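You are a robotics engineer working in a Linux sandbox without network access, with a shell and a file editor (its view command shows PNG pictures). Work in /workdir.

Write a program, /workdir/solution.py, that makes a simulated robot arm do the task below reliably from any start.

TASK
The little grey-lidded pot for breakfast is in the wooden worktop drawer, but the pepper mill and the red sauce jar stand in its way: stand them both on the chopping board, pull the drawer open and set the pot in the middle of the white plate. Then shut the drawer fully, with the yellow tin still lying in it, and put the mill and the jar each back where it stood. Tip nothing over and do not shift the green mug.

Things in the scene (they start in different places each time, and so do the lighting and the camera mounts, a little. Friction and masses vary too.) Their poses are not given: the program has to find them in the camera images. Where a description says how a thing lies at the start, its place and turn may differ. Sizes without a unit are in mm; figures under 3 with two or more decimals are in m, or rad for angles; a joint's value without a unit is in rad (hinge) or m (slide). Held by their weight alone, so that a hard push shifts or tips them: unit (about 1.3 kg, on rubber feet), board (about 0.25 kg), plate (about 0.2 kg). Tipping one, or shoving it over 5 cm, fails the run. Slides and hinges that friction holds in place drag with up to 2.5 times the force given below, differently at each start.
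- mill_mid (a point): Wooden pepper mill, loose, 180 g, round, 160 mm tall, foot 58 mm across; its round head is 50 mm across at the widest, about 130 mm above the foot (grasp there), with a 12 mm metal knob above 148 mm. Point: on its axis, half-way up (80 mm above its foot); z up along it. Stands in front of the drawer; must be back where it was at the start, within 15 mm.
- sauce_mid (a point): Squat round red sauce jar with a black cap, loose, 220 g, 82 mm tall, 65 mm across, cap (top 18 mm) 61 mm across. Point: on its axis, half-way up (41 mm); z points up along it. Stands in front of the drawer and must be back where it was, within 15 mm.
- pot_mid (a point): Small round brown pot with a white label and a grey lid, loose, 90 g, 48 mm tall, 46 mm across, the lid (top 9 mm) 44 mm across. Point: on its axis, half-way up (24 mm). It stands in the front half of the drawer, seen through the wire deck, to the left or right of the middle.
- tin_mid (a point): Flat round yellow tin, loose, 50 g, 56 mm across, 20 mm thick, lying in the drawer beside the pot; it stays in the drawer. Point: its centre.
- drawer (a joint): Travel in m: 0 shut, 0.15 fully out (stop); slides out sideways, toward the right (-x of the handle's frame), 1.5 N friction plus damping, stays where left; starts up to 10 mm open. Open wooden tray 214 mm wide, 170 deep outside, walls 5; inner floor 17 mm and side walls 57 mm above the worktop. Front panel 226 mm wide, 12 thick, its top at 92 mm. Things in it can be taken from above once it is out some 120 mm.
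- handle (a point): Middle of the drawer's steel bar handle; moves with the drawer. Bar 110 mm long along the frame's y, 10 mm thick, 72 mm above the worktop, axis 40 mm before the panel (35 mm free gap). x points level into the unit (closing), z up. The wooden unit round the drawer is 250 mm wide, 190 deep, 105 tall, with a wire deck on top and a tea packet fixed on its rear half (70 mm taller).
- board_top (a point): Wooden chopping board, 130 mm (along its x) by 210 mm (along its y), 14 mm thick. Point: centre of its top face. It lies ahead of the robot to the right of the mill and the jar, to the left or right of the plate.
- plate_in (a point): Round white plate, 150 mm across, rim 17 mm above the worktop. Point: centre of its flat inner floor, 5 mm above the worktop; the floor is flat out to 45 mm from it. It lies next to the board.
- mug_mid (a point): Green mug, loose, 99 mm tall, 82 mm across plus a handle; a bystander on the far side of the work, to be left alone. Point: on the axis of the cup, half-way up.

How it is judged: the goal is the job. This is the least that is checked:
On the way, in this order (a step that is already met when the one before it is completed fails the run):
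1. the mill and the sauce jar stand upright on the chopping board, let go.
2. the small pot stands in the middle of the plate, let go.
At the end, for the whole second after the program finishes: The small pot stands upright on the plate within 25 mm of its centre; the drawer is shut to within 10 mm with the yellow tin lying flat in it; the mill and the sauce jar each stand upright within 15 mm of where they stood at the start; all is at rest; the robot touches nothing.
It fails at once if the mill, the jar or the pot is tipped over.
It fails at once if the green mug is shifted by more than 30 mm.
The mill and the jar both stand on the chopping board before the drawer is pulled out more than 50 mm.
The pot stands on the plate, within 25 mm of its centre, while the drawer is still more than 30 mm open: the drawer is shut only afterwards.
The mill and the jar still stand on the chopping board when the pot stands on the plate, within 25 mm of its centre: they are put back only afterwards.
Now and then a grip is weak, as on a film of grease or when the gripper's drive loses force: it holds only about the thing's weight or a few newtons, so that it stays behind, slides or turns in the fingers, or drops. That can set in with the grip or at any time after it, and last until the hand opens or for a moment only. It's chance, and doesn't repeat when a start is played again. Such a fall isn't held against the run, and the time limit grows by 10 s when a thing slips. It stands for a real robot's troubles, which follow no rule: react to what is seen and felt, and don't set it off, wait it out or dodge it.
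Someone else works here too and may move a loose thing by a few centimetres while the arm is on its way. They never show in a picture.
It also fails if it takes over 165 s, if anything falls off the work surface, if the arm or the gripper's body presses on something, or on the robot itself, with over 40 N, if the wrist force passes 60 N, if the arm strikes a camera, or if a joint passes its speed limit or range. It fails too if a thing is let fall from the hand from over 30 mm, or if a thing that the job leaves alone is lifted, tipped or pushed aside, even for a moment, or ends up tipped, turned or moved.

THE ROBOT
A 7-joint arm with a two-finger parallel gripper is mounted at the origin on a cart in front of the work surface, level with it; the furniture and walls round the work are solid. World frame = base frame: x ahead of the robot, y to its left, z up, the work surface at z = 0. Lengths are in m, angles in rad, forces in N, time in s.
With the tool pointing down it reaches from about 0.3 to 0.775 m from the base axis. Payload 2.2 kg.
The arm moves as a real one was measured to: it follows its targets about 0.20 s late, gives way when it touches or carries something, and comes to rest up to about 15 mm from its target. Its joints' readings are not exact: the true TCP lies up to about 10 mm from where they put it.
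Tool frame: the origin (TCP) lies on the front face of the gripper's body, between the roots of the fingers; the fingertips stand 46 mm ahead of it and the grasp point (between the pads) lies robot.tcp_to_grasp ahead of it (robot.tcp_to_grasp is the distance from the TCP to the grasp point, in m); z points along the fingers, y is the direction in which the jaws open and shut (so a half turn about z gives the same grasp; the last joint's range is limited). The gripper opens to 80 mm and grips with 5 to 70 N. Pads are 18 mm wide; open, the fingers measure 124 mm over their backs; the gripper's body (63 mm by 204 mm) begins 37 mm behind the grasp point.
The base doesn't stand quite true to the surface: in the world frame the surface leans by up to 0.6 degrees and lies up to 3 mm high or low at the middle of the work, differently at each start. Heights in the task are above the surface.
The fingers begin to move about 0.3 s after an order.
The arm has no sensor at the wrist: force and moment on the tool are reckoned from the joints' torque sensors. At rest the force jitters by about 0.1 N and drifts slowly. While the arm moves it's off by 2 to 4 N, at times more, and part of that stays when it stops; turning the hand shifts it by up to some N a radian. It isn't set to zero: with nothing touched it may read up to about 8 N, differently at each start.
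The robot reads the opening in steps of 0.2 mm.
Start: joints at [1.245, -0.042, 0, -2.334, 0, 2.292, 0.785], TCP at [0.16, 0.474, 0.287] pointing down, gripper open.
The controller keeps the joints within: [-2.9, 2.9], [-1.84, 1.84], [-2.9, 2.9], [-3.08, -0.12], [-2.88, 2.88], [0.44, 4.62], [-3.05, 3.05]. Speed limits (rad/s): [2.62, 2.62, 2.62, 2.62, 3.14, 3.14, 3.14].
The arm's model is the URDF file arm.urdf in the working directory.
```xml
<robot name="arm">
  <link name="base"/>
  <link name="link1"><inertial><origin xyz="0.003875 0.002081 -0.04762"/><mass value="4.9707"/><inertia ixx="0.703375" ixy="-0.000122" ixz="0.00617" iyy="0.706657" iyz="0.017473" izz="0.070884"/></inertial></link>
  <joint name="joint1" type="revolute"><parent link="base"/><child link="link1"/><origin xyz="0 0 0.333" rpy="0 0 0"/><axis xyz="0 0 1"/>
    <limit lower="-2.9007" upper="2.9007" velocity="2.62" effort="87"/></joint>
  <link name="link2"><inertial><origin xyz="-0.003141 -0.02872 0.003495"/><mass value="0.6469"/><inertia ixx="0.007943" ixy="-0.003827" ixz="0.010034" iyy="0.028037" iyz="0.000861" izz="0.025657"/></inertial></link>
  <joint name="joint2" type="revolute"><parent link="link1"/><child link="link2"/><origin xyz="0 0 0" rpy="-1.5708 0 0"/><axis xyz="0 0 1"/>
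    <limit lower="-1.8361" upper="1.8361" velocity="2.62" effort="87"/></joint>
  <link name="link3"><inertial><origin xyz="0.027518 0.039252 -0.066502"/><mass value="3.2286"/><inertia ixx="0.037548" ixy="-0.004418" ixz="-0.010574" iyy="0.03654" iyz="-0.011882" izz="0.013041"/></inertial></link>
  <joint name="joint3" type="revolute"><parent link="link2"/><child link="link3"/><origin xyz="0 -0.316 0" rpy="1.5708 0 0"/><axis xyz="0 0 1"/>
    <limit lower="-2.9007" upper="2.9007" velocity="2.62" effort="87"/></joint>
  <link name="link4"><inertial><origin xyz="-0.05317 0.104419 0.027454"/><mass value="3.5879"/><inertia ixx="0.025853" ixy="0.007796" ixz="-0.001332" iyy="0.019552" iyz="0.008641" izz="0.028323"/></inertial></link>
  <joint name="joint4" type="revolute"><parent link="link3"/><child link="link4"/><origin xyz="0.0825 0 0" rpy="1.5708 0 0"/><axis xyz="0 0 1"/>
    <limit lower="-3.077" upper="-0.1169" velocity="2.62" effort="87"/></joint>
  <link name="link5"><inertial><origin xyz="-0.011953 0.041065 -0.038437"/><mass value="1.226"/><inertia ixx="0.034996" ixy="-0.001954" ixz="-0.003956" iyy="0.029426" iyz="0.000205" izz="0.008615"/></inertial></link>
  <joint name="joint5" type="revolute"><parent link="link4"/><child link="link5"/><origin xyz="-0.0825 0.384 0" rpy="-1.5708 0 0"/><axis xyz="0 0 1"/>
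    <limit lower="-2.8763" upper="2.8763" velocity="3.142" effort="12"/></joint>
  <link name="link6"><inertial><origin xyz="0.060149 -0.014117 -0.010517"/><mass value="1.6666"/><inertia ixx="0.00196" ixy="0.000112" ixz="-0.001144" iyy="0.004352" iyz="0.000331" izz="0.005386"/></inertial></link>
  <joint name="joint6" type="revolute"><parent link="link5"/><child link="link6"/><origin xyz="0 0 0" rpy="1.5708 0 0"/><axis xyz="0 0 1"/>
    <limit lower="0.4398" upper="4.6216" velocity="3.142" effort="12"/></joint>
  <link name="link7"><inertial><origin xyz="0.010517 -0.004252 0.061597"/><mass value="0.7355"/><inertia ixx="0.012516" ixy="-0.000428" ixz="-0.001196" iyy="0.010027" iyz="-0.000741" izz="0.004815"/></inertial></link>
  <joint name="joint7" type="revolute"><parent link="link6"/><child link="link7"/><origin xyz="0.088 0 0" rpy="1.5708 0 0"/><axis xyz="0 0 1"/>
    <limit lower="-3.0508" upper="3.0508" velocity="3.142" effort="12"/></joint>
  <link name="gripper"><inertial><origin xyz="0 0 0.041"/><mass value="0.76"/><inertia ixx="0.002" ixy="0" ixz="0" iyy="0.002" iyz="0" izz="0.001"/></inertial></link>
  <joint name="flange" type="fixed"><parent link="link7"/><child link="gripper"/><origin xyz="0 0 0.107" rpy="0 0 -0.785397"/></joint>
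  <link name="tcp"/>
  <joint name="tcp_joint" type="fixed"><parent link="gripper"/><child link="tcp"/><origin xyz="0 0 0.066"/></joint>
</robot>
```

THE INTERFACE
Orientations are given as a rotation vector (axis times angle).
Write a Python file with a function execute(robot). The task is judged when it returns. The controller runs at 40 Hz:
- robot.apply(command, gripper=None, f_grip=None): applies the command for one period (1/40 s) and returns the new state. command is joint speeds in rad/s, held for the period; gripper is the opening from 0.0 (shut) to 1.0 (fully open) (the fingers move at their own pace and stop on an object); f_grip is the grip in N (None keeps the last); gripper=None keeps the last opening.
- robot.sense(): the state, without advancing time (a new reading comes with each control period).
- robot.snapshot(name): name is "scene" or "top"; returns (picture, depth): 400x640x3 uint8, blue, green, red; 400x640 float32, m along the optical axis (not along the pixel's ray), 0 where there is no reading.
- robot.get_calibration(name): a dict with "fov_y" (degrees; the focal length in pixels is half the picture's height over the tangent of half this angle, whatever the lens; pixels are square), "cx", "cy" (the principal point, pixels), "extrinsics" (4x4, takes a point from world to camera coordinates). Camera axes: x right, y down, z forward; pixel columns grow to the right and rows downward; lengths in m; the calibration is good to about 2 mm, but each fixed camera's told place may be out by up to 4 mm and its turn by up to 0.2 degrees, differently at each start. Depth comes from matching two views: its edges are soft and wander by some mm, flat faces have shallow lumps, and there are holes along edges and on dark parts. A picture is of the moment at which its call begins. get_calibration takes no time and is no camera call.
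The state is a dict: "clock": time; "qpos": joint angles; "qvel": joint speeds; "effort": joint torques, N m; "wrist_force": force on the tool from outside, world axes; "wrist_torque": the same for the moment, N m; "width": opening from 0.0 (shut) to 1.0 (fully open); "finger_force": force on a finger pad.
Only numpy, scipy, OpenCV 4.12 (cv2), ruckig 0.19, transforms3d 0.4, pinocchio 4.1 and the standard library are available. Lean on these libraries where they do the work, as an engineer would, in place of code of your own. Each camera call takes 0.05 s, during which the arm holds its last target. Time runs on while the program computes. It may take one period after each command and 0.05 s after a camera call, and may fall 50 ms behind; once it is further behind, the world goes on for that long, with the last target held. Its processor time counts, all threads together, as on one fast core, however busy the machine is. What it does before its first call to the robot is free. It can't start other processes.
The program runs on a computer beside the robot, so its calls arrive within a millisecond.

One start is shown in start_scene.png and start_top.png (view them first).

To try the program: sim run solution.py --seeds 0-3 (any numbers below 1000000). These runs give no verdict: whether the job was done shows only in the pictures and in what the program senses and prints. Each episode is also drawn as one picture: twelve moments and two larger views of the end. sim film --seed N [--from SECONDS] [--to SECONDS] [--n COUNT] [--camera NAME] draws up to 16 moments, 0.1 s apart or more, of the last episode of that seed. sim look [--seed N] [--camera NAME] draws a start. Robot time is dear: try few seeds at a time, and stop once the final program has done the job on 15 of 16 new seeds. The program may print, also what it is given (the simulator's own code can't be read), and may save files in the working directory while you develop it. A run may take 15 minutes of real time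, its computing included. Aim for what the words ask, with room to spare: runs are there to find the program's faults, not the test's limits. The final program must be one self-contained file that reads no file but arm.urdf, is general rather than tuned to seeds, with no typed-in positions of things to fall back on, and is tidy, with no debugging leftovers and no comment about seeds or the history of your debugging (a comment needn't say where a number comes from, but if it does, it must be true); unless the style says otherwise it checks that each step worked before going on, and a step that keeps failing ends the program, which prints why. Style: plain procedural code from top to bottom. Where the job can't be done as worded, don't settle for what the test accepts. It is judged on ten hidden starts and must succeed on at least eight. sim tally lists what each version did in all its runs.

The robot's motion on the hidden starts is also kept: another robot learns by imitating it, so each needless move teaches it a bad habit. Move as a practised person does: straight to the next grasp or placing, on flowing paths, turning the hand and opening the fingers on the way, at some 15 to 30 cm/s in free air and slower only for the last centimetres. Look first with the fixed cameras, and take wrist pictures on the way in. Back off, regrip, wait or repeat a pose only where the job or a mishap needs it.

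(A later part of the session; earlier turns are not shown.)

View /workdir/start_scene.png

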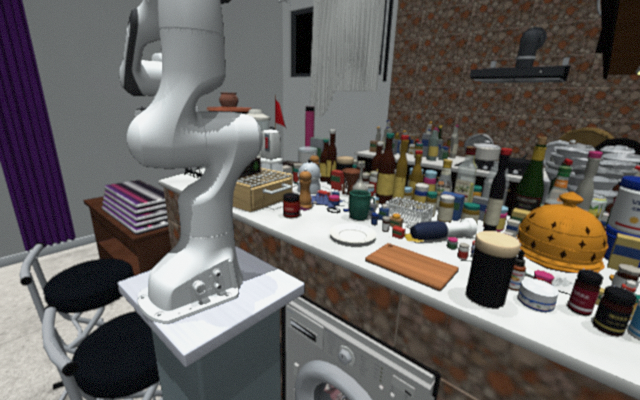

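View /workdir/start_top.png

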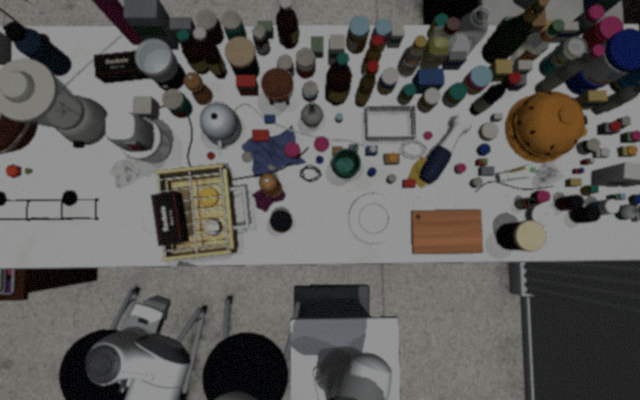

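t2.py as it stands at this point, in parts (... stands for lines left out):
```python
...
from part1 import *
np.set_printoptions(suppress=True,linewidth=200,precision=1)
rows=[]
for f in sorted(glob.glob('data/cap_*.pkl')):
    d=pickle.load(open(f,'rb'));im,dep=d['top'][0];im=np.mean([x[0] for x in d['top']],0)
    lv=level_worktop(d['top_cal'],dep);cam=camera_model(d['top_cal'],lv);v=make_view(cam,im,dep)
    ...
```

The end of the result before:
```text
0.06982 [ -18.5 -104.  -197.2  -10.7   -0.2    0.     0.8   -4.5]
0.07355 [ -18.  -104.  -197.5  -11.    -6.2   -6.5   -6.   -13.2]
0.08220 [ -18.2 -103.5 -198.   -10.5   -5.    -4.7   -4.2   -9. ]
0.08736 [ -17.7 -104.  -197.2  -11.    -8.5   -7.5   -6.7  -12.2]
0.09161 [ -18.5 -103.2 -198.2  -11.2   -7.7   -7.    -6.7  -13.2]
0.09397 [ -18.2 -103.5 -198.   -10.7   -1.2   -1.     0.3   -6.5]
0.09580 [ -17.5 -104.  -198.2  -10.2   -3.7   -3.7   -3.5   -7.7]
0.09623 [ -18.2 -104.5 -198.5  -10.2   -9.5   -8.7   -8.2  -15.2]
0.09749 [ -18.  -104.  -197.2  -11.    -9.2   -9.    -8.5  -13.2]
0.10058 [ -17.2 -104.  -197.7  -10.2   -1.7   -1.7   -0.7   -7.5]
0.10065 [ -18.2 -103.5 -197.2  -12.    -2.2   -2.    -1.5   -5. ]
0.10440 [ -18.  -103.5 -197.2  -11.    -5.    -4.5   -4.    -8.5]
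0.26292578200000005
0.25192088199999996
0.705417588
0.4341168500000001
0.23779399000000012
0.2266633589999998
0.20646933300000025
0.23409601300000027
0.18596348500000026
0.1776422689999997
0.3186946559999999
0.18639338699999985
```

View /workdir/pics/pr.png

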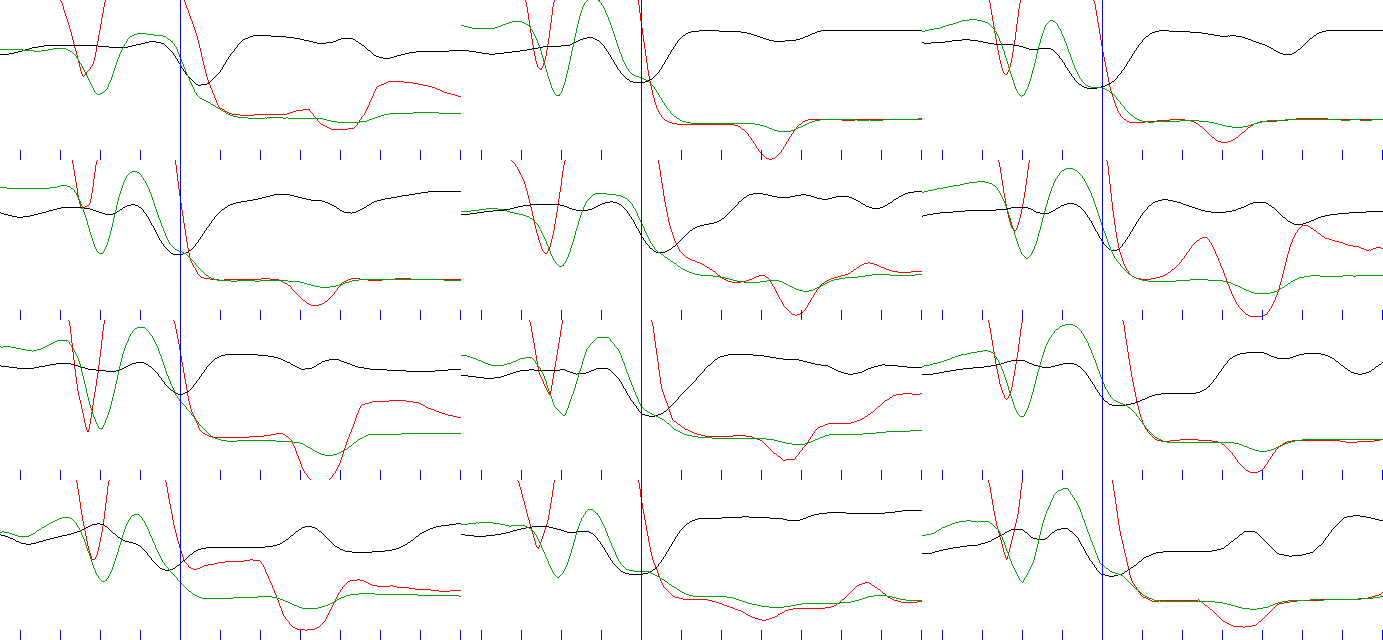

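```bash
cd /workdir; python3 - <<'E'
s=open('part1.py').read()
s=s.replace("DECK_WIRES = (-0.016, -0.105)  # u of the two cross wires of the deck","DECK_WIRES, WIRE_Z = (-0.0083, -0.094), 0.103  # u and z of the deck's two cross wires")
s=s.replace("((u + side * 0.003, -0.1, UNIT_TOP), (u + side * 0.003, 0.1, UNIT_TOP), (side, 0, 0))","((u + side * 0.003, -0.1, WIRE_Z), (u + side * 0.003, 0.1, WIRE_Z), (side, 0, 0))")
a=s.index("def find_drawer");b=s.index("def find_cap")
s=s[:a]+'''def find_drawer(view, unit, expected):
    """How far the drawer is out, from its handle and the top of its panel, or None if hidden."""
    lines = [((BAR_OUT + side * BAR_RADIUS, -0.045, BAR_Z), (BAR_OUT + side * BAR_RADIUS, 0.045, BAR_Z),
              (side, 0, 0)) for side in (-1, 1)]
    points, normals = straight_edges(lines + [((0.0007, -0.1, PANEL_TOP), (0.0007, 0.1, PANEL_TOP), (-1, 0, 0))])
    shifts = (expected + np.arange(-0.015, 0.015, 0.0005))[:, None] * unit.axes[:, 0]
    shift, score = fit_edges(view, view.warmth * view.light, 0.01, unit.origin + points @ unit.axes.T,
                             normals @ unit.axes.T, shifts)
    out = shift @ unit.axes[:, 0]
    if score < 0.4 or covered(view, in_unit(unit, out + BAR_OUT / 2, 0, BAR_Z), 0.045) > 0.1:
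        return None
    return out


'''+s[b:]
s=s.replace("view.green > 0.06, disc","view.green > 0.03, disc")
s=s.replace("if score < 0.4 or covered(view, np.r_[rough","if score < 0.5 or covered(view, np.r_[rough")
a=s.index("def largest_patch");b=s.index("    lines = [((-0.18")
s=s[:a]+'''def find_unit(view):
    """Origin and axes of the unit, from its side walls and the cross wires of its deck."""
    points = view.camera.position + view.camera.rays * view.depth[..., None]
    wood = ((view.warmth > 0.04) & (view.height > 0.045) & (view.height < 0.125)
            & ((points[..., :2] > WORK_AREA[0]) & (points[..., :2] < WORK_AREA[1])).all(axis=2))
    count, labels, stats, _ = cv2.connectedComponentsWithStats(
        cv2.morphologyEx(wood.astype(np.uint8), cv2.MORPH_CLOSE, np.ones((7, 7))))
    if count < 2:
        raise Failure("the drawer unit is not in the top picture")
    patch = points[wood & (labels == 1 + stats[1:, cv2.CC_STAT_AREA].argmax())]
    centre, (first, second), degrees = cv2.minAreaRect(patch[:, :2].astype(np.float32))
    along = np.radians(degrees + 90 * (second > first))
    outward = along + np.pi / 2 * (1 if np.cos(along) < 0 else -1)
'''+s[b:]
s=s.replace("origin = centre + turn(outward)[:, 0] * UNIT_DEPTH / 2","origin = np.r_[centre, 0] + turn(outward)[:, 0] * UNIT_DEPTH / 2")
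s=s.replace('''NUDGE = 0.06  # how far from its last known place a thing is looked for
''','''NUDGE = 0.06  # how far from its last known place a thing is looked for

# The hand, measured from the grasp point.
JAW_GAP, FINGER_TIP, FINGER_HALF_WIDTH, PALM = 0.080, 0.0086, 0.009, 0.037
GRIP_FORCE = 30.0
HOOK_OPENING, HOOK_Z, HOOK_LEAN, PULL_LEAN, PULL = 0.3, 0.072, 0.08, 0.26, 0.128

# Motion: speeds, acceleration and jerk of the grasp point, and the model of the arm's lag.
DT = 1 / 40
SPEED, LIFT_SPEED, DRAWER_SPEED, CREEP = 0.27, 0.22, 0.15, 0.025
ACCELERATION, JERK = 0.9, 3.5
TURN_RATIO = 4.0  # rad of turning that weigh as much as a metre of travel
LAG, INERTIA, GAIN, INTEGRAL_GAIN = 0.19, 0.009, 2.0, 6.0
JOINT_SPEED = 0.8 * np.array([2.62, 2.62, 2.62, 2.62, 3.14, 3.14, 3.14])
MOVING_JOINTS = [0, 1, 3, 4, 5, 6]  # joint 3 stays put, which keeps the elbow up

# Clearances: the height map of obstacles, and the room kept beside and above them.
MAP_ORIGIN, MAP_CELL, MAP_SHAPE = np.array([0.0, -0.7]), 0.005, (180, 300)
SIDE_ROOM, HEAD_ROOM, ARC = 0.012, 0.014, 0.025
LOOK_INTERVAL = 0.4
TRIES = 4

ARM = pin.buildModelFromUrdf("arm.urdf")
ARM_DATA, TCP = ARM.createData(), ARM.getFrameId("tcp")
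''')
open('part1.py','w').write(s)
E
cat > part2.py <<'E'


# ---------------------------------------------------------------- the arm

def kinematics(w, q):
    """Grasp point, tool axes and the grasp point's Jacobian in the work frame, by the joints."""
    jacobian = pin.computeFrameJacobian(ARM, ARM_DATA, q, TCP, pin.LOCAL_WORLD_ALIGNED)
    tcp = pin.SE3(w.level) * pin.updateFramePlacement(ARM, ARM_DATA, TCP)
    lever = tcp.rotation[:, 2] * w.robot.tcp_to_grasp
    linear, angular = w.level[:3, :3] @ jacobian[:3], w.level[:3, :3] @ jacobian[3:]
    return (tcp.translation + lever, tcp.rotation.copy(),
            np.vstack([linear - pin.skew(lever) @ angular, angular]))


def joints_for(w, pose, q):
    """Joint angles for a hand pose, by Newton steps from the nearby angles `q`."""
    axes = Rotation.from_euler("xyz", [np.pi, -pose[4], pose[3]]).as_matrix()
    q = q.copy()
    for _ in range(3):
        point, now, jacobian = kinematics(w, q)
        error = np.r_[pose[:3] - w.offset - point, pin.log3(axes @ now.T)]
        q[MOVING_JOINTS] += np.linalg.solve(jacobian[:, MOVING_JOINTS], error)
    return q


def hand_point(w):
    """Where the grasp point is now."""
    return kinematics(w, w.state["qpos"])[0] + w.offset


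def error_model(w, height):
    """How joint offsets and the camera's shift and turn displace a point on the tool's axis."""
    point, axes, jacobian = kinematics(w, w.state["qpos"])
    lever = -height * axes[:, 2]
    return np.hstack([jacobian[:3] - pin.skew(lever) @ jacobian[3:], np.eye(3),
                      -pin.skew(point + lever - w.top.position)])


def calibrate(w, view):
    """Kalman update of the joint and camera errors from the wrist cap in a top picture."""
    point, axes, _ = kinematics(w, w.state["qpos"])
    model = error_model(w, CAP_TOP)
    seen = find_cap(view, point + model @ w.errors, axes)
    if seen is None:
        return
    w.covariance[7:10, 7:10] += np.eye(3) * 0.0003 ** 2
    noise = np.diag([0.001, 0.001, 0.002]) ** 2
    gain = w.covariance @ model.T @ np.linalg.inv(model @ w.covariance @ model.T + noise)
    w.errors += gain @ (seen - point - model @ w.errors)
    w.covariance -= gain @ model @ w.covariance
    w.sightings += 1


# The hand follows two jerk-limited strokes at once: `across` (x, y, yaw, lean) and `lift` (z).

def new_stroke(w, state, target, limits, end_speed=0.0):
    request, path = InputParameter(len(target)), Trajectory(len(target))
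    request.current_position, request.current_velocity, request.current_acceleration = state
    request.target_position, request.target_velocity = list(target), [end_speed] * len(target)
    request.max_velocity, request.max_acceleration, request.max_jerk = map(list, limits)
    Ruckig(len(target)).calculate(request, path)
    return SimpleNamespace(path=path, start=w.state["clock"], end=w.state["clock"] + path.duration)


def stroke_at(stroke, time):
    """Position, speed and acceleration; after its end a stroke runs on at its end speed."""
    return stroke.path.at_time(time - stroke.start)


def stroke_across(w, pose, speed=SPEED):
    state = stroke_at(w.across, w.state["clock"])
    way = np.abs(pose[:2] - state[0][:2])
    share = np.maximum(way / (np.linalg.norm(way) + 1e-9), 0.5)
    limits = np.outer([speed, ACCELERATION, JERK], np.r_[share, TURN_RATIO, TURN_RATIO])
    return new_stroke(w, state, pose[[0, 1, 3, 4]], limits)


def stroke_lift(w, z, end_speed=0.0):
    return new_stroke(w, stroke_at(w.lift, w.state["clock"]), [z],
                      [[LIFT_SPEED], [ACCELERATION], [JERK]], end_speed)


def planned(across, lift, time):
    """The pose, its speed and its acceleration that two strokes give at a time."""
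    return np.hstack([stroke_at(across, time), stroke_at(lift, time)])[:, [0, 1, 4, 2, 3]]


def planned_pose(w):
    return planned(w.across, w.lift, w.state["clock"])[0]


def hold(w, pose):
    """End both strokes and keep still at a pose."""
    w.across, w.lift = (new_stroke(w, (list(part), [0] * len(part), [0] * len(part)), part,
                                   np.ones((3, len(part)))) for part in (pose[[0, 1, 3, 4]], pose[2:3]))


def tick(w):
    """One control period: lead the strokes by the arm's lag and trim away its friction."""
    now = w.state["clock"]
    w.offset += 5 * DT * (error_model(w, 0) @ w.errors - w.offset)
    w.wanted = joints_for(w, planned_pose(w), w.wanted)
    error = w.wanted - w.state["qpos"]
    w.trim = np.clip(w.trim + INTEGRAL_GAIN * DT * error, -0.06, 0.06)
    ahead = joints_for(w, [1, LAG, INERTIA] @ planned(w.across, w.lift, now + DT / 2), w.wanted)
    aim = ahead + GAIN * error + w.trim
    speeds = (aim - w.aim) / max(now - w.aim_time, DT) + 10 * (w.aim - w.target)
    speeds = np.clip(speeds, -JOINT_SPEED, JOINT_SPEED)
    w.aim, w.aim_time, w.target = aim, now, w.target + speeds * DT
    w.state = w.robot.apply(speeds, gripper=w.opening, f_grip=GRIP_FORCE)
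    w.force += 0.5 * (w.state["wrist_force"] - w.force)


def wait(w, seconds, done=lambda: False):
    """Keep to the strokes for a time, or until `done`; tells whether it came true."""
    end = w.state["clock"] + seconds
    while w.state["clock"] < end and not done():
        tick(w)
    return done()


def time_left(w):
    return max(w.across.end, w.lift.end) - w.state["clock"]


# ---------------------------------------------------------------- keeping track of the scene

def take_view(w):
    w.state = w.robot.sense()
    return make_view(w.top, *w.robot.snapshot("top"))


def survey(robot):
    """Find everything in the first top picture and set up the state of the job."""
    calibration = robot.get_calibration("top")
    picture, depth = robot.snapshot("top")
    level = level_worktop(calibration, depth)
    w = SimpleNamespace(robot=robot, level=level, top=camera_model(calibration, level))
    view = make_view(w.top, picture, depth)

    w.unit = find_unit(view)
    w.out = find_drawer(view, w.unit, 0.005)
    middle, reach = np.r_[WORK_AREA.mean(axis=0), 0], np.diff(WORK_AREA, axis=0)[0] / 2
    in_front = in_unit(w.unit, 0.14), np.array([0.12, 0.08])
    board = find_board(view, middle, reach - 0.05, w.unit.yaw + np.radians(np.arange(-30, 31, 5)))
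    w.at = {"mill": find_thing(view, "mill", *in_front),
            "jar": find_thing(view, "jar", *in_front),
            "pot": find_thing(view, "pot", in_unit(w.unit, -0.055, 0, TRAY_FLOOR), np.array([0.08, 0.04])),
            "mug": find_mug(view, middle, reach),
            "plate": find_plate(view, middle, reach - 0.04),
            "board": board and board[0]}
    missing = [name for name, place in [*w.at.items(), ("drawer", w.out)] if place is None]
    if missing:
        raise Failure("not found in the top picture: " + ", ".join(missing))
    w.board_yaw = board[1]
    w.home = {name: w.at[name].copy() for name in ("mill", "jar")}
    w.held, w.unchecked = None, set()

    points = cloud(view, view.height > 0.025)
    fixed = points[:, 0] > WORK_AREA[0, 0]
    for name, radius in (("mill", 0.05), ("jar", 0.05), ("mug", MUG_WITH_HANDLE)):
        fixed &= np.linalg.norm(points[:, :2] - w.at[name][:2], axis=1) > radius
    w.clutter = np.zeros(MAP_SHAPE, np.float32)
    np.maximum.at(w.clutter, map_cells(points[fixed]), points[fixed, 2])

    w.errors, w.offset, w.sightings = np.zeros(13), np.zeros(3), 0
    w.covariance = np.diag(np.repeat([0.003, 0.003, 0.002], [7, 3, 3]) ** 2)
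    w.state = robot.sense()
    point, axes, _ = kinematics(w, w.state["qpos"])
    hold(w, np.r_[point, np.arctan2(axes[1, 0], axes[0, 0]), 0])
    w.wanted = w.aim = w.target = w.state["qpos"].copy()
    w.trim, w.aim_time, w.look_time = np.zeros(7), w.state["clock"], w.state["clock"]
    w.opening, w.force = 1.0, w.state["wrist_force"].copy()
    return w


def support(w, place):
    """Height of the surface that a thing at this place would stand on."""
    u, v, _ = (place - w.unit.origin) @ w.unit.axes
    if -UNIT_DEPTH < u < w.out and abs(v) < TRAY_HALF_WIDTH:
        return TRAY_FLOOR
    if within_board(w, place, 0):
        return BOARD_TOP
    return PLATE_FLOOR if distance(place, w.at["plate"]) < PLATE_RADIUS else 0.0


def within_board(w, place, margin):
    return np.all(np.abs((place - w.at["board"]) @ turn(w.board_yaw))[:2] < BOARD_SIZE / 2 - margin)


def distance(first, second):
    return np.linalg.norm(first[:2] - second[:2])


def update_thing(w, view, name, reach):
    foot = find_thing(view, name, w.at[name], reach)
    if foot is not None and support(w, foot) != foot[2]:
        foot = find_thing(view, name, np.r_[foot[:2], support(w, foot)], 0.01)
    if foot is not None:
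        w.at[name] = foot
        w.unchecked.discard(name)


def move_drawer_to(w, out):
    """Note the drawer's new travel; a pot that stands in it has gone along."""
    if w.held != "pot" and w.at["pot"][2] == TRAY_FLOOR:
        w.at["pot"] = w.at["pot"] + (out - w.out) * w.unit.axes[:, 0]
    w.out = out


def look(w):
    """Take a top picture and bring the hand's calibration and all that is in view up to date."""
    view = take_view(w)
    calibrate(w, view)
    out = find_drawer(view, w.unit, w.out)
    if out is not None:
        move_drawer_to(w, out)
        w.unchecked.discard("drawer")
    board = find_board(view, w.at["board"], NUDGE, w.board_yaw + np.radians([0, -5, 5]))
    if board and covered(view, board[0], BOARD_SIZE[0] / 2) < 0.05:
        w.at["board"], w.board_yaw = board
    for name, find in (("mug", find_mug), ("plate", find_plate)):
        place = find(view, w.at[name], NUDGE)
        if place is not None:
            w.at[name] = place
    for name in THINGS:
        if name != w.held:
            update_thing(w, view, name, NUDGE)
    w.state = w.robot.sense()
    w.look_time = w.state["clock"]
    return view


# ---------------------------------------------------------------- clear paths

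def map_cells(points):
    cells = np.round((points[..., :2] - MAP_ORIGIN) / MAP_CELL).astype(int)
    return np.clip(cells[..., 0], 0, MAP_SHAPE[0] - 1), np.clip(cells[..., 1], 0, MAP_SHAPE[1] - 1)


def obstacle_map(w, without=None):
    """Heights of all that stands about, each widened by the room to be kept beside it."""
    circle = round_offsets(1.0, 24)
    corners = np.array([[1, 1, 0], [1, -1, 0], [-1, -1, 0], [-1, 1, 0]]) / 2
    shapes = [(w.at["mug"] + MUG_WITH_HANDLE * circle, MUG_HEIGHT),
              (w.at["plate"] + PLATE_RADIUS * circle, PLATE_RIM),
              (w.at["board"] + corners * np.r_[BOARD_SIZE, 0] @ turn(w.board_yaw).T, BOARD_TOP)]
    shapes += [(w.at[name] + thing.radius * circle, w.at[name][2] + thing.height)
               for name, thing in THINGS.items() if name not in (w.held, without)]
    for back, front, half_width, top in ((-UNIT_DEPTH, 0, UNIT_HALF_WIDTH, UNIT_TOP),
                                         (0, w.out, PANEL_HALF_WIDTH, TRAY_WALL),
                                         (w.out - PANEL_THICK, w.out, PANEL_HALF_WIDTH, PANEL_TOP),
                                         (w.out, w.out + BAR_OUT + BAR_RADIUS, BAR_HALF_LENGTH, BAR_Z + BAR_RADIUS)):
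        shapes.append((in_unit(w.unit, (back + front) / 2)
                       + corners * [front - back, 2 * half_width, 0] @ w.unit.axes.T, top))
    heights = np.zeros(MAP_SHAPE, np.float32)
    for outline, top in sorted(shapes, key=lambda shape: shape[1]):
        cv2.fillConvexPoly(heights, np.column_stack(map_cells(outline)[::-1]).astype(np.int32), float(top))
    size = 2 * round(SIDE_ROOM / MAP_CELL) + 1
    return cv2.dilate(np.maximum(heights, w.clutter), np.ones((size, size), np.uint8))


def round_offsets(radius, count):
    angles = np.linspace(0, 2 * np.pi, count, endpoint=False)
    return radius * np.column_stack([np.cos(angles), np.sin(angles), np.zeros(count)])


def underside(load=None):
    """Points that outline the underside of the hand and its load, from the grasp point."""
    parts = [grid(np.array([0.032, 0.102]), 0.0102).reshape(-1, 3) + [0, 0, PALM],
             grid(np.array([0.01, 0.06]), 0.01).reshape(-1, 3) - [0, 0, FINGER_TIP]]
    if load:
        thing = THINGS[load]
        parts += [round_offsets(radius, 16) - [0, 0, thing.grip_z] for radius in (thing.radius, 0.012)]
    return np.vstack(parts)


def lowest(heights, body, poses):
    """For each pose, the height of the grasp point at which the body has its head room."""
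    points = poses[:, None, :3] + body @ turn(poses[:, 3:4]).transpose(0, 2, 1)
    return (heights[map_cells(points)] - body[:, 2]).max(axis=1) + HEAD_ROOM


def hand_over(w, name, place):
    """The pose that holds a thing at a place, turned as little as the things round it allow."""
    z = place[2] + THINGS[name].grip_z
    turns = np.radians([0, -15, 15, -30, 30, -45, 45, -60, 60, -75, -90])
    poses = np.array([[*place[:2], z, w.unit.yaw + angle, 0] for angle in turns])
    if place[2] == TRAY_FLOOR:
        return poses[0]
    shortfall = np.maximum(lowest(obstacle_map(w, without=name), underside(), poses) - z, 0)
    return poses[np.argmin(shortfall + 0.003 * np.abs(turns))]


def travel(w, goal, opening=None, end_speed=0.0, early=0.0):
    """Go to the pose `goal()` in one arc: up, across and down, each begun as soon as it is clear.

    Top pictures on the way keep the goal up to date. Returns `early` seconds before the end,
    or with False if the hand runs into something or the thing it holds slips.
    """
    body, start, target = underside(w.held), planned_pose(w), None
    if opening is not None and opening > w.opening:
        w.opening = opening

    def is_clear(across, lift):
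        times = np.linspace(w.state["clock"], across.end, 25)
        poses = np.array([planned(across, lift, time)[0] for time in times])
        weights = [1, 1, 0, 0.05, 0]
        at_ends = np.min([np.linalg.norm((poses - end) * weights, axis=1) for end in (start, target)], axis=0) < 0.004
        return np.all(at_ends | (poses[:, 2] > lowest(heights, body, poses) - 0.002))

    while True:
        if target is None:
            start, target, heights = planned_pose(w), goal(), obstacle_map(w)
            cruise = lowest(heights, body, np.linspace(start, target, 60)).max() + ARC
            w.lift, phase = stroke_lift(w, max(cruise, start[2], target[2])), "up"
        if phase == "up":
            across = stroke_across(w, target)
            if is_clear(across, w.lift) or w.state["clock"] > w.lift.end:
                w.across, phase = across, "across"
                w.opening = w.opening if opening is None else opening
        if phase == "across" and w.sightings >= 2 and (w.held or abs(w.state["width"] - w.opening) < 0.3):
            lift = stroke_lift(w, target[2], end_speed)
            if is_clear(w.across, lift) or w.state["clock"] > w.across.end:
                w.lift, phase, free_force = lift, "down", w.force.copy()
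        tick(w)

        if w.held and grip_failed(w):
            return False
        if phase == "down":
            if w.force[2] - free_force[2] > 9:
                hold(w, np.r_[hand_point(w), target[3:]])
                return False
            if time_left(w) <= early:
                return True
        elif phase == "across" and w.sightings < 2 and time_left(w) < -2:
            raise Failure("the wrist is not seen in the top picture, so the hand cannot be aimed")
        if phase != "up" and w.state["clock"] > w.look_time + LOOK_INTERVAL and (
                phase == "across" or w.state["clock"] < w.across.end):
            look(w)
            latest, heights = goal(), obstacle_map(w)
            change = np.linalg.norm((latest - target) * [1, 1, 1, 0.1, 0])
            if change > 0.008:
                w.across, target = stroke_across(w, planned(w.across, w.lift, w.state["clock"] + 0.2)[0]) if phase == "down" else w.across, None
            elif change > 0.001 and w.across.end - w.state["clock"] > 0.3:
                target = latest
                w.across = stroke_across(w, target)


def stand_aside(w, place):
    """Take the hand to the left of a place, where the arm does not hide it from above."""
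    pose = np.r_[place[:2] + [0, 0.15], 0, w.unit.yaw, 0]
    pose[2] = max(lowest(obstacle_map(w), underside(), pose[None])[0] + ARC, planned_pose(w)[2])
    travel(w, lambda: pose, opening=1.0)


def check(w, name):
    """Make sure that a thing, or the drawer, has been seen since the hand last touched it."""
    if name in w.unchecked:
        look(w)
    if name in w.unchecked:
        stand_aside(w, in_unit(w.unit, w.out + BAR_OUT) if name == "drawer" else w.at[name])
        view = look(w)
        if name in w.unchecked and name != "drawer":
            update_thing(w, view, name, 0.2)
    if name in w.unchecked:
        raise Failure(f"the {name} is not to be seen" + ("" if name == "drawer" else " standing upright"))


# ---------------------------------------------------------------- the steps of the job

def grip_failed(w):
    return w.state["width"] * JAW_GAP < w.grip_width - 0.004


def opening_for(w, name):
    """Wide open, but in the drawer with equal room from the pot and from the tray's wall."""
    if w.at[name][2] != TRAY_FLOOR:
        return 1.0
    to_wall = TRAY_HALF_WIDTH - abs((w.at[name] - w.unit.origin) @ w.unit.axes[:, 1])
    return np.clip((to_wall - 0.010 + THINGS[name].radius) / JAW_GAP, 0.72, 1.0)


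def reach_for(w, name):
    return travel(w, lambda: hand_over(w, name, w.at[name]), opening_for(w, name), early=0.15)


def grasp(w, name):
    """Close on a thing; tells whether the fingers met it at its width."""
    opening, w.opening = w.opening, 0.0
    w.unchecked.add(name)
    wait(w, 1.5, lambda: w.state["finger_force"] > 0.6 * GRIP_FORCE)
    wait(w, 0.05)
    w.grip_width = w.state["width"] * JAW_GAP
    if abs(w.grip_width - THINGS[name].grip_width) < 0.007:
        w.held = name
    else:
        w.opening = opening
        wait(w, 1.5, lambda: w.state["width"] > opening - 0.1)
    return w.held is not None


def let_go(w):
    name, point = w.held, hand_point(w)
    w.held, w.opening = None, 1.0
    w.at[name] = np.r_[point[:2], support(w, point)]
    wait(w, 1.5, lambda: w.state["width"] * JAW_GAP > THINGS[name].grip_width + 0.005)


def set_down(w, name, spot):
    """Carry the held thing to `spot()`, lower it until it is felt to stand, and let go."""
    above = np.array([0, 0, 0.006, 0, 0])
    if travel(w, lambda: hand_over(w, name, spot()) + above, end_speed=-CREEP):
        free_force = w.force[2]
        wait(w, 2 * above[2] / CREEP, lambda: w.force[2] - free_force > 3)
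        hold(w, np.r_[planned_pose(w)[:2], hand_point(w)[2], planned_pose(w)[3:]])
    elif grip_failed(w):
        print(f"the {name} slipped")
        w.across = stroke_across(w, planned(w.across, w.lift, w.state["clock"] + 0.2)[0])
        w.lift = stroke_lift(w, planned_pose(w)[2])
        wait(w, 0.3)
    let_go(w)


def move_thing(w, name, spot):
    """Pick a thing up and stand it on `spot()`, beginning afresh if the hand loses it."""
    for _ in range(TRIES):
        check(w, name)
        if reach_for(w, name) and grasp(w, name):
            set_down(w, name, spot)
            if distance(w.at[name], spot()) < 0.012 and not w.slipped:
                return
        w.unchecked.add(name)
    raise Failure(f"the {name} could not be moved in {TRIES} tries")


def board_spot(w, name):
    """The jar stands on the half of the board nearer the unit, the tall mill on the farther."""
    along = turn(w.board_yaw)[:, 0]
    return w.at["board"] + along * (0.05 if name == "jar" else -0.05) + [0, 0, BOARD_TOP]


def hook_pose(w, u, lean, z=HOOK_Z):
    return np.r_[in_unit(w.unit, u, 0, z), w.unit.yaw, lean]


def reach_behind_handle(w):
    """Put the fingertips into the gap between the handle's bar and the front panel."""
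    for _ in range(TRIES):
        if travel(w, lambda: hook_pose(w, w.out + (BAR_OUT - BAR_RADIUS) / 2 + 0.001, HOOK_LEAN), HOOK_OPENING, early=0.15):
            return
        w.unchecked.add("drawer")
        check(w, "drawer")
    raise Failure("the fingers cannot get behind the handle")


def pull_drawer(w):
    """Draw the bar out with the fingertips, the wrist leading so that the pot comes into view."""
    behind_bar = BAR_OUT - (BAR_RADIUS + FINGER_HALF_WIDTH) / np.cos(PULL_LEAN)
    free_force, outward = w.force.copy(), w.unit.axes[:, 0]
    w.across = stroke_across(w, hook_pose(w, PULL + behind_bar, PULL_LEAN), DRAWER_SPEED)
    if wait(w, time_left(w), lambda: (free_force - w.force) @ outward > 15):
        hold(w, np.r_[hand_point(w), planned_pose(w)[3:]])
    move_drawer_to(w, (hand_point(w) - w.unit.origin) @ outward - behind_bar)
    w.unchecked.add("pot")


def push_drawer(w):
    """Push the panel with the fingertips, slowly at the last, until the drawer's stop is felt."""
    outward = w.unit.axes[:, 0]
    on_panel = FINGER_HALF_WIDTH
    free_force = w.force.copy()
    w.across = stroke_across(w, hook_pose(w, on_panel - 0.005, HOOK_LEAN), DRAWER_SPEED)
    travelled = lambda: (hand_point(w) - w.unit.origin) @ outward - on_panel
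    if not wait(w, time_left(w), lambda: travelled() < 0.02 or (w.force - free_force) @ outward > 15) or travelled() < 0.02:
        w.across = stroke_across(w, hook_pose(w, on_panel - 0.005, HOOK_LEAN), CREEP)
        wait(w, time_left(w), lambda: travelled() < 0.005)
        sliding_force = w.force.copy()
        wait(w, time_left(w), lambda: (w.force - sliding_force) @ outward > 3)
    move_drawer_to(w, max(travelled(), 0))
    hold(w, hook_pose(w, travelled() + on_panel, HOOK_LEAN))
    w.across = stroke_across(w, hook_pose(w, travelled() + on_panel + 0.003, HOOK_LEAN))
    w.unchecked.add("drawer")


def do_job(w):
    w.slipped = False
    for name in ("mill", "jar"):
        move_thing(w, name, lambda: board_spot(w, name))
    reach_behind_handle(w)
    print('unchecked before pull', w.unchecked)
    pull_drawer(w)
    move_thing(w, "pot", lambda: w.at["plate"] + [0, 0, PLATE_FLOOR])
    reach_behind_handle(w)
    print('unchecked before push', w.unchecked)
    push_drawer(w)
    for name in ("jar", "mill"):
        move_thing(w, name, lambda: w.home[name])
    check(w, "mill")
    look(w)
    print('end', w.unchecked, w.out, [np.round((w.at[n]-w.home[n])*1e3,1) for n in w.home], np.round((w.at['pot']-w.at['plate'])*1e3,1))


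def execute(robot):
    try:
        do_job(survey(robot))
    except Failure as failure:
        print("Stopped:", failure)
E
cat > devtail.py <<'E'


# ---- development logging
import pickle as _pk, time as _tm, traceback as _tb
_L={'ticks':[],'shots':[],'ev':[],'caps':[],'looks':[]}
_W=[None]
def _wrap(name,show=lambda w:''):
    f=globals()[name]
    def g(w,*a,**k):
        t=w.state['clock'];r=f(w,*a,**k)
        _L['ev'].append((t,w.state['clock'],name,[x for x in a if isinstance(x,str)],r if isinstance(r,bool) else None,hand_point(w),show(w)));return r
    globals()[name]=g
for _n in('travel','grasp','set_down','let_go','pull_drawer','push_drawer','stand_aside'): _wrap(_n,lambda w:round(w.state['width']*80,1))
_tick=tick
def tick(w):
    _W[0]=w;_tick(w);_L['ticks'].append((w.state,planned_pose(w),hand_point(w),w.target.copy(),w.offset.copy(),w.held,w.opening))
_look=look
def look(w):
    t=_tm.process_time();c=w.state['clock'];v=_look(w)
    _L['looks'].append((c,w.state['clock'],_tm.process_time()-t,{k:x.copy() for k,x in w.at.items()},w.out,set(w.unchecked),w.sightings,w.held,hand_point(w)));return v
_fc=find_cap
def find_cap(v,h,a):
    r=_fc(v,h,a);_L['caps'].append((_W[0].state['clock'],h,r));return r
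class _R:
    def __init__(s,r): s.r=r
    def __getattr__(s,n): return getattr(s.r,n)
    def snapshot(s,n):
        st=s.r.sense();x=s.r.snapshot(n);_L['shots'].append((n,st,x[0],x[1]));return x
_ex=execute
def execute(robot):
    key='%.5f'%abs(robot.get_calibration('top')['extrinsics'][0,3]);print('key',key)
    try: _ex(_R(robot))
    except Exception: print(_tb.format_exc())
    _L['cal']={n:robot.get_calibration(n) for n in('top','scene')}
    if _W[0]: _L['home']=_W[0].home;_L['unit']=vars(_W[0].unit);_L['level']=_W[0].level;_L['errors']=_W[0].errors
    _L['shots']=[(n,s,i,(d*1e4).astype('u2')) for n,s,i,d in _L['shots']]
    _pk.dump(_L,open('/workdir/data/run_%s.pkl'%key,'wb'))
E
cat part1.py part2.py > solution.py; cat solution.py devtail.py > dev.py; df -h . | tail -1
cat > fake.py <<'E'
# offline dry run: static pictures, first-order arm
import pickle,glob,sys,numpy as np,time
import solution as S
class R:
    tcp_to_grasp=.0374
    def __init__(s,f):
        s.d=pickle.load(open(f,'rb'));s.q=s.d['state']['qpos'].copy();s.t=s.q.copy();s.v=s.q*0;s.c=0;s.w=1;s.ff=0;s.W=None
    def sense(s): return dict(clock=s.c,qpos=s.q.copy(),qvel=s.v.copy(),wrist_force=np.zeros(3),width=s.w,finger_force=s.ff)
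    def get_calibration(s,n): return s.d[n+'_cal']
    def adv(s):
        for _ in range(10): s.v+=(s.t-s.q-.19*s.v)/.009*.0025;s.q+=s.v*.0025
        s.c+=.025
    def snapshot(s,n): s.adv();s.adv();return s.d[n][0]
    def apply(s,c,gripper=None,f_grip=None):
        s.t+=c*.025;s.adv();lo=0
        if gripper==0:
            p=S.hand_point(s.W);n=s.W.held or min(S.THINGS,key=lambda n:S.distance(s.W.at[n],p));lo=S.THINGS[n].grip_width/.08
        s.w=max(lo,s.w+np.clip(gripper-s.w,-.03,.03));s.ff=30*(s.w==lo);s.log.append((s.c,*S.hand_point(s.W),*(S.hand_point(s.W)-S.planned_pose(s.W)[:3]),S.planned_pose(s.W)[3],abs(c).max()));return s.sense()
def fl(w): w.robot.snapshot('top');w.state=w.robot.sense();w.look_time=w.state['clock'];w.sightings+=1;w.unchecked.clear()
if __name__=='__main__':
  import cv2
  ims=[]
  for f in sorted(glob.glob('data/cap_*'))[:int(sys.argv[1])]:
    r=R(f);r.log=[];t=time.process_time();w=r.W=S.survey(r);t1=time.process_time();S.look=fl;S.do_job(w);L=np.array(r.log)
    print(f,round(t1-t,2),r.c,(time.process_time()-t1)/len(L),abs(L[:,4:7]).max(0),np.degrees([L[100:,7].min(),L[:,7].max()]),L[:,8].max())
    im=np.full((330,950,3),255,'u1')
    for l in L: cv2.circle(im,(int((.5-l[2])*1100),int(320-l[3]*1100)),1,(int(255*l[0]/r.c),0,255-int(255*l[0]/r.c)),-1)
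    ims.append(im)
  cv2.imwrite('pics/paths.png',np.vstack([np.hstack(ims[i:i+2]) for i in range(0,len(ims),2)]))
E
python3 fake.py 12
```

View /workdir/pics/paths.png

```text
/dev/vda        252G  2.6G   79G   4% /
unchecked before pull set()
unchecked before push set()
end set() 0 [array([-0.1,  0.1,  0. ]), array([-0.1,  0.1,  0. ])] [-0.2 -0.2  5. ]
data/cap_0.06982.pkl 4.84 32.29999999999924 0.0032900357323232335 [0.00274634 0.00381753 0.00382499] [91.71642693 91.71642693] 2.5120000000000005
unchecked before pull set()
unchecked before push set()
end set() 0 [array([-0.1,  0.2,  0. ]), array([-0.2,  0.2,  0. ])] [-0.2 -0.2  5. ]
data/cap_0.07355.pkl 2.11 34.424999999999116 0.0030439440583136315 [0.00304365 0.00383111 0.00406423] [ 90.39970457 120.39970457] 2.2956119521475076
unchecked before pull set()
unchecked before push set()
end set() 0 [array([-0.2,  0.3,  0. ]), array([-0.1,  0.2,  0. ])] [-0.2 -0.1  5. ]
data/cap_0.08220.pkl 1.65 32.02499999999925 0.0034010388224299084 [0.00226709 0.0037776  0.00389998] [89.74092849 89.74092849] 2.219728791436104
unchecked before pull set()
unchecked before push set()
end set() 0 [array([-0.2,  0.2,  0. ]), array([-0. ,  0.2,  0. ])] [-0.2 -0.1  5. ]
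data/cap_0.08736.pkl 1.74 29.774999999999377 0.003191643303002728 [0.00218193 0.00377151 0.0041452 ] [ 88.44432099 118.44432099] 2.5120000000000005
unchecked before pull set()
unchecked before push set()
end set() 0 [array([-0.1,  0.1,  0. ]), array([-0.1,  0.1,  0. ])] [-0.2 -0.1  5. ]
data/cap_0.09161.pkl 1.68 38.77499999999887 0.0036509928512280716 [0.00327689 0.0037068  0.00377239] [96.98210907 96.98210907] 2.5120000000000005
unchecked before pull set()
unchecked before push set()
end set() 0 [array([-0.2,  0.2,  0. ]), array([-0.1,  0.3,  0. ])] [-0.2 -0.3  5. ]
data/cap_0.09397.pkl 2.81 38.499999999998884 0.003566176127659576 [0.00250286 0.0036487  0.00363682] [80.37156828 95.37156828] 2.5120000000000005
unchecked before pull set()
unchecked before push set()
end set() 0 [array([-0.2,  0.1,  0. ]), array([-0. ,  0.2,  0. ])] [-0.2 -0.   5. ]
data/cap_0.09580.pkl 2.87 32.82499999999921 0.003231476725020645 [0.00217153 0.00380422 0.00368961] [73.76036072 88.76036072] 2.5120000000000005
unchecked before pull set()
unchecked before push set()
end set() 0 [array([-0.2,  0.2,  0. ]), array([-0.1,  0.3,  0. ])] [-0.3 -0.2  5. ]
data/cap_0.09623.pkl 1.69 38.474999999998886 0.002623638610914245 [0.00273525 0.00368638 0.00391056] [60.91118163 90.91118163] 2.5120000000000005
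unchecked before pull set()
unchecked before push set()
end set() 0 [array([-0.2,  0.3,  0. ]), array([-0.1,  0.2,  0. ])] [-0.2 -0.2  5. ]
data/cap_0.09749.pkl 1.81 31.024999999999306 0.0032866168606485568 [0.00245846 0.0037993  0.0038205 ] [ 93.56819749 108.56819749] 2.5120000000000005
unchecked before pull set()
unchecked before push set()
end set() 0 [array([-0.1,  0.3,  0. ]), array([-0.2,  0.3,  0. ])] [-0.  -0.2  5. ]
data/cap_0.10058.pkl 1.22 36.17499999999902 0.002314570077853364 [0.00283656 0.00391095 0.00364495] [95.05741008 95.05741008] 2.5120000000000005
unchecked before pull set()
unchecked before push set()
end set() 0 [array([-0.2,  0.2,  0. ]), array([-0.2,  0.2,  0. ])] [-0.1 -0.3  5. ]
data/cap_0.10065.pkl 1.32 36.424999999999 0.0035351142115528787 [0.002393   0.003801   0.00391116] [ 88.18515388 133.18515388] 2.5120000000000005
unchecked before pull set()
unchecked before push set()
end set() 0 [array([-0. ,  0.3,  0. ]), array([-0.1,  0.2,  0. ])] [-0.3 -0.2  5. ]
data/cap_0.10440.pkl 1.73 30.62499999999933 0.0032165618641644324 [0.00293973 0.00382127 0.00365789] [88.83912078 88.83912078] 2.5120000000000005
```

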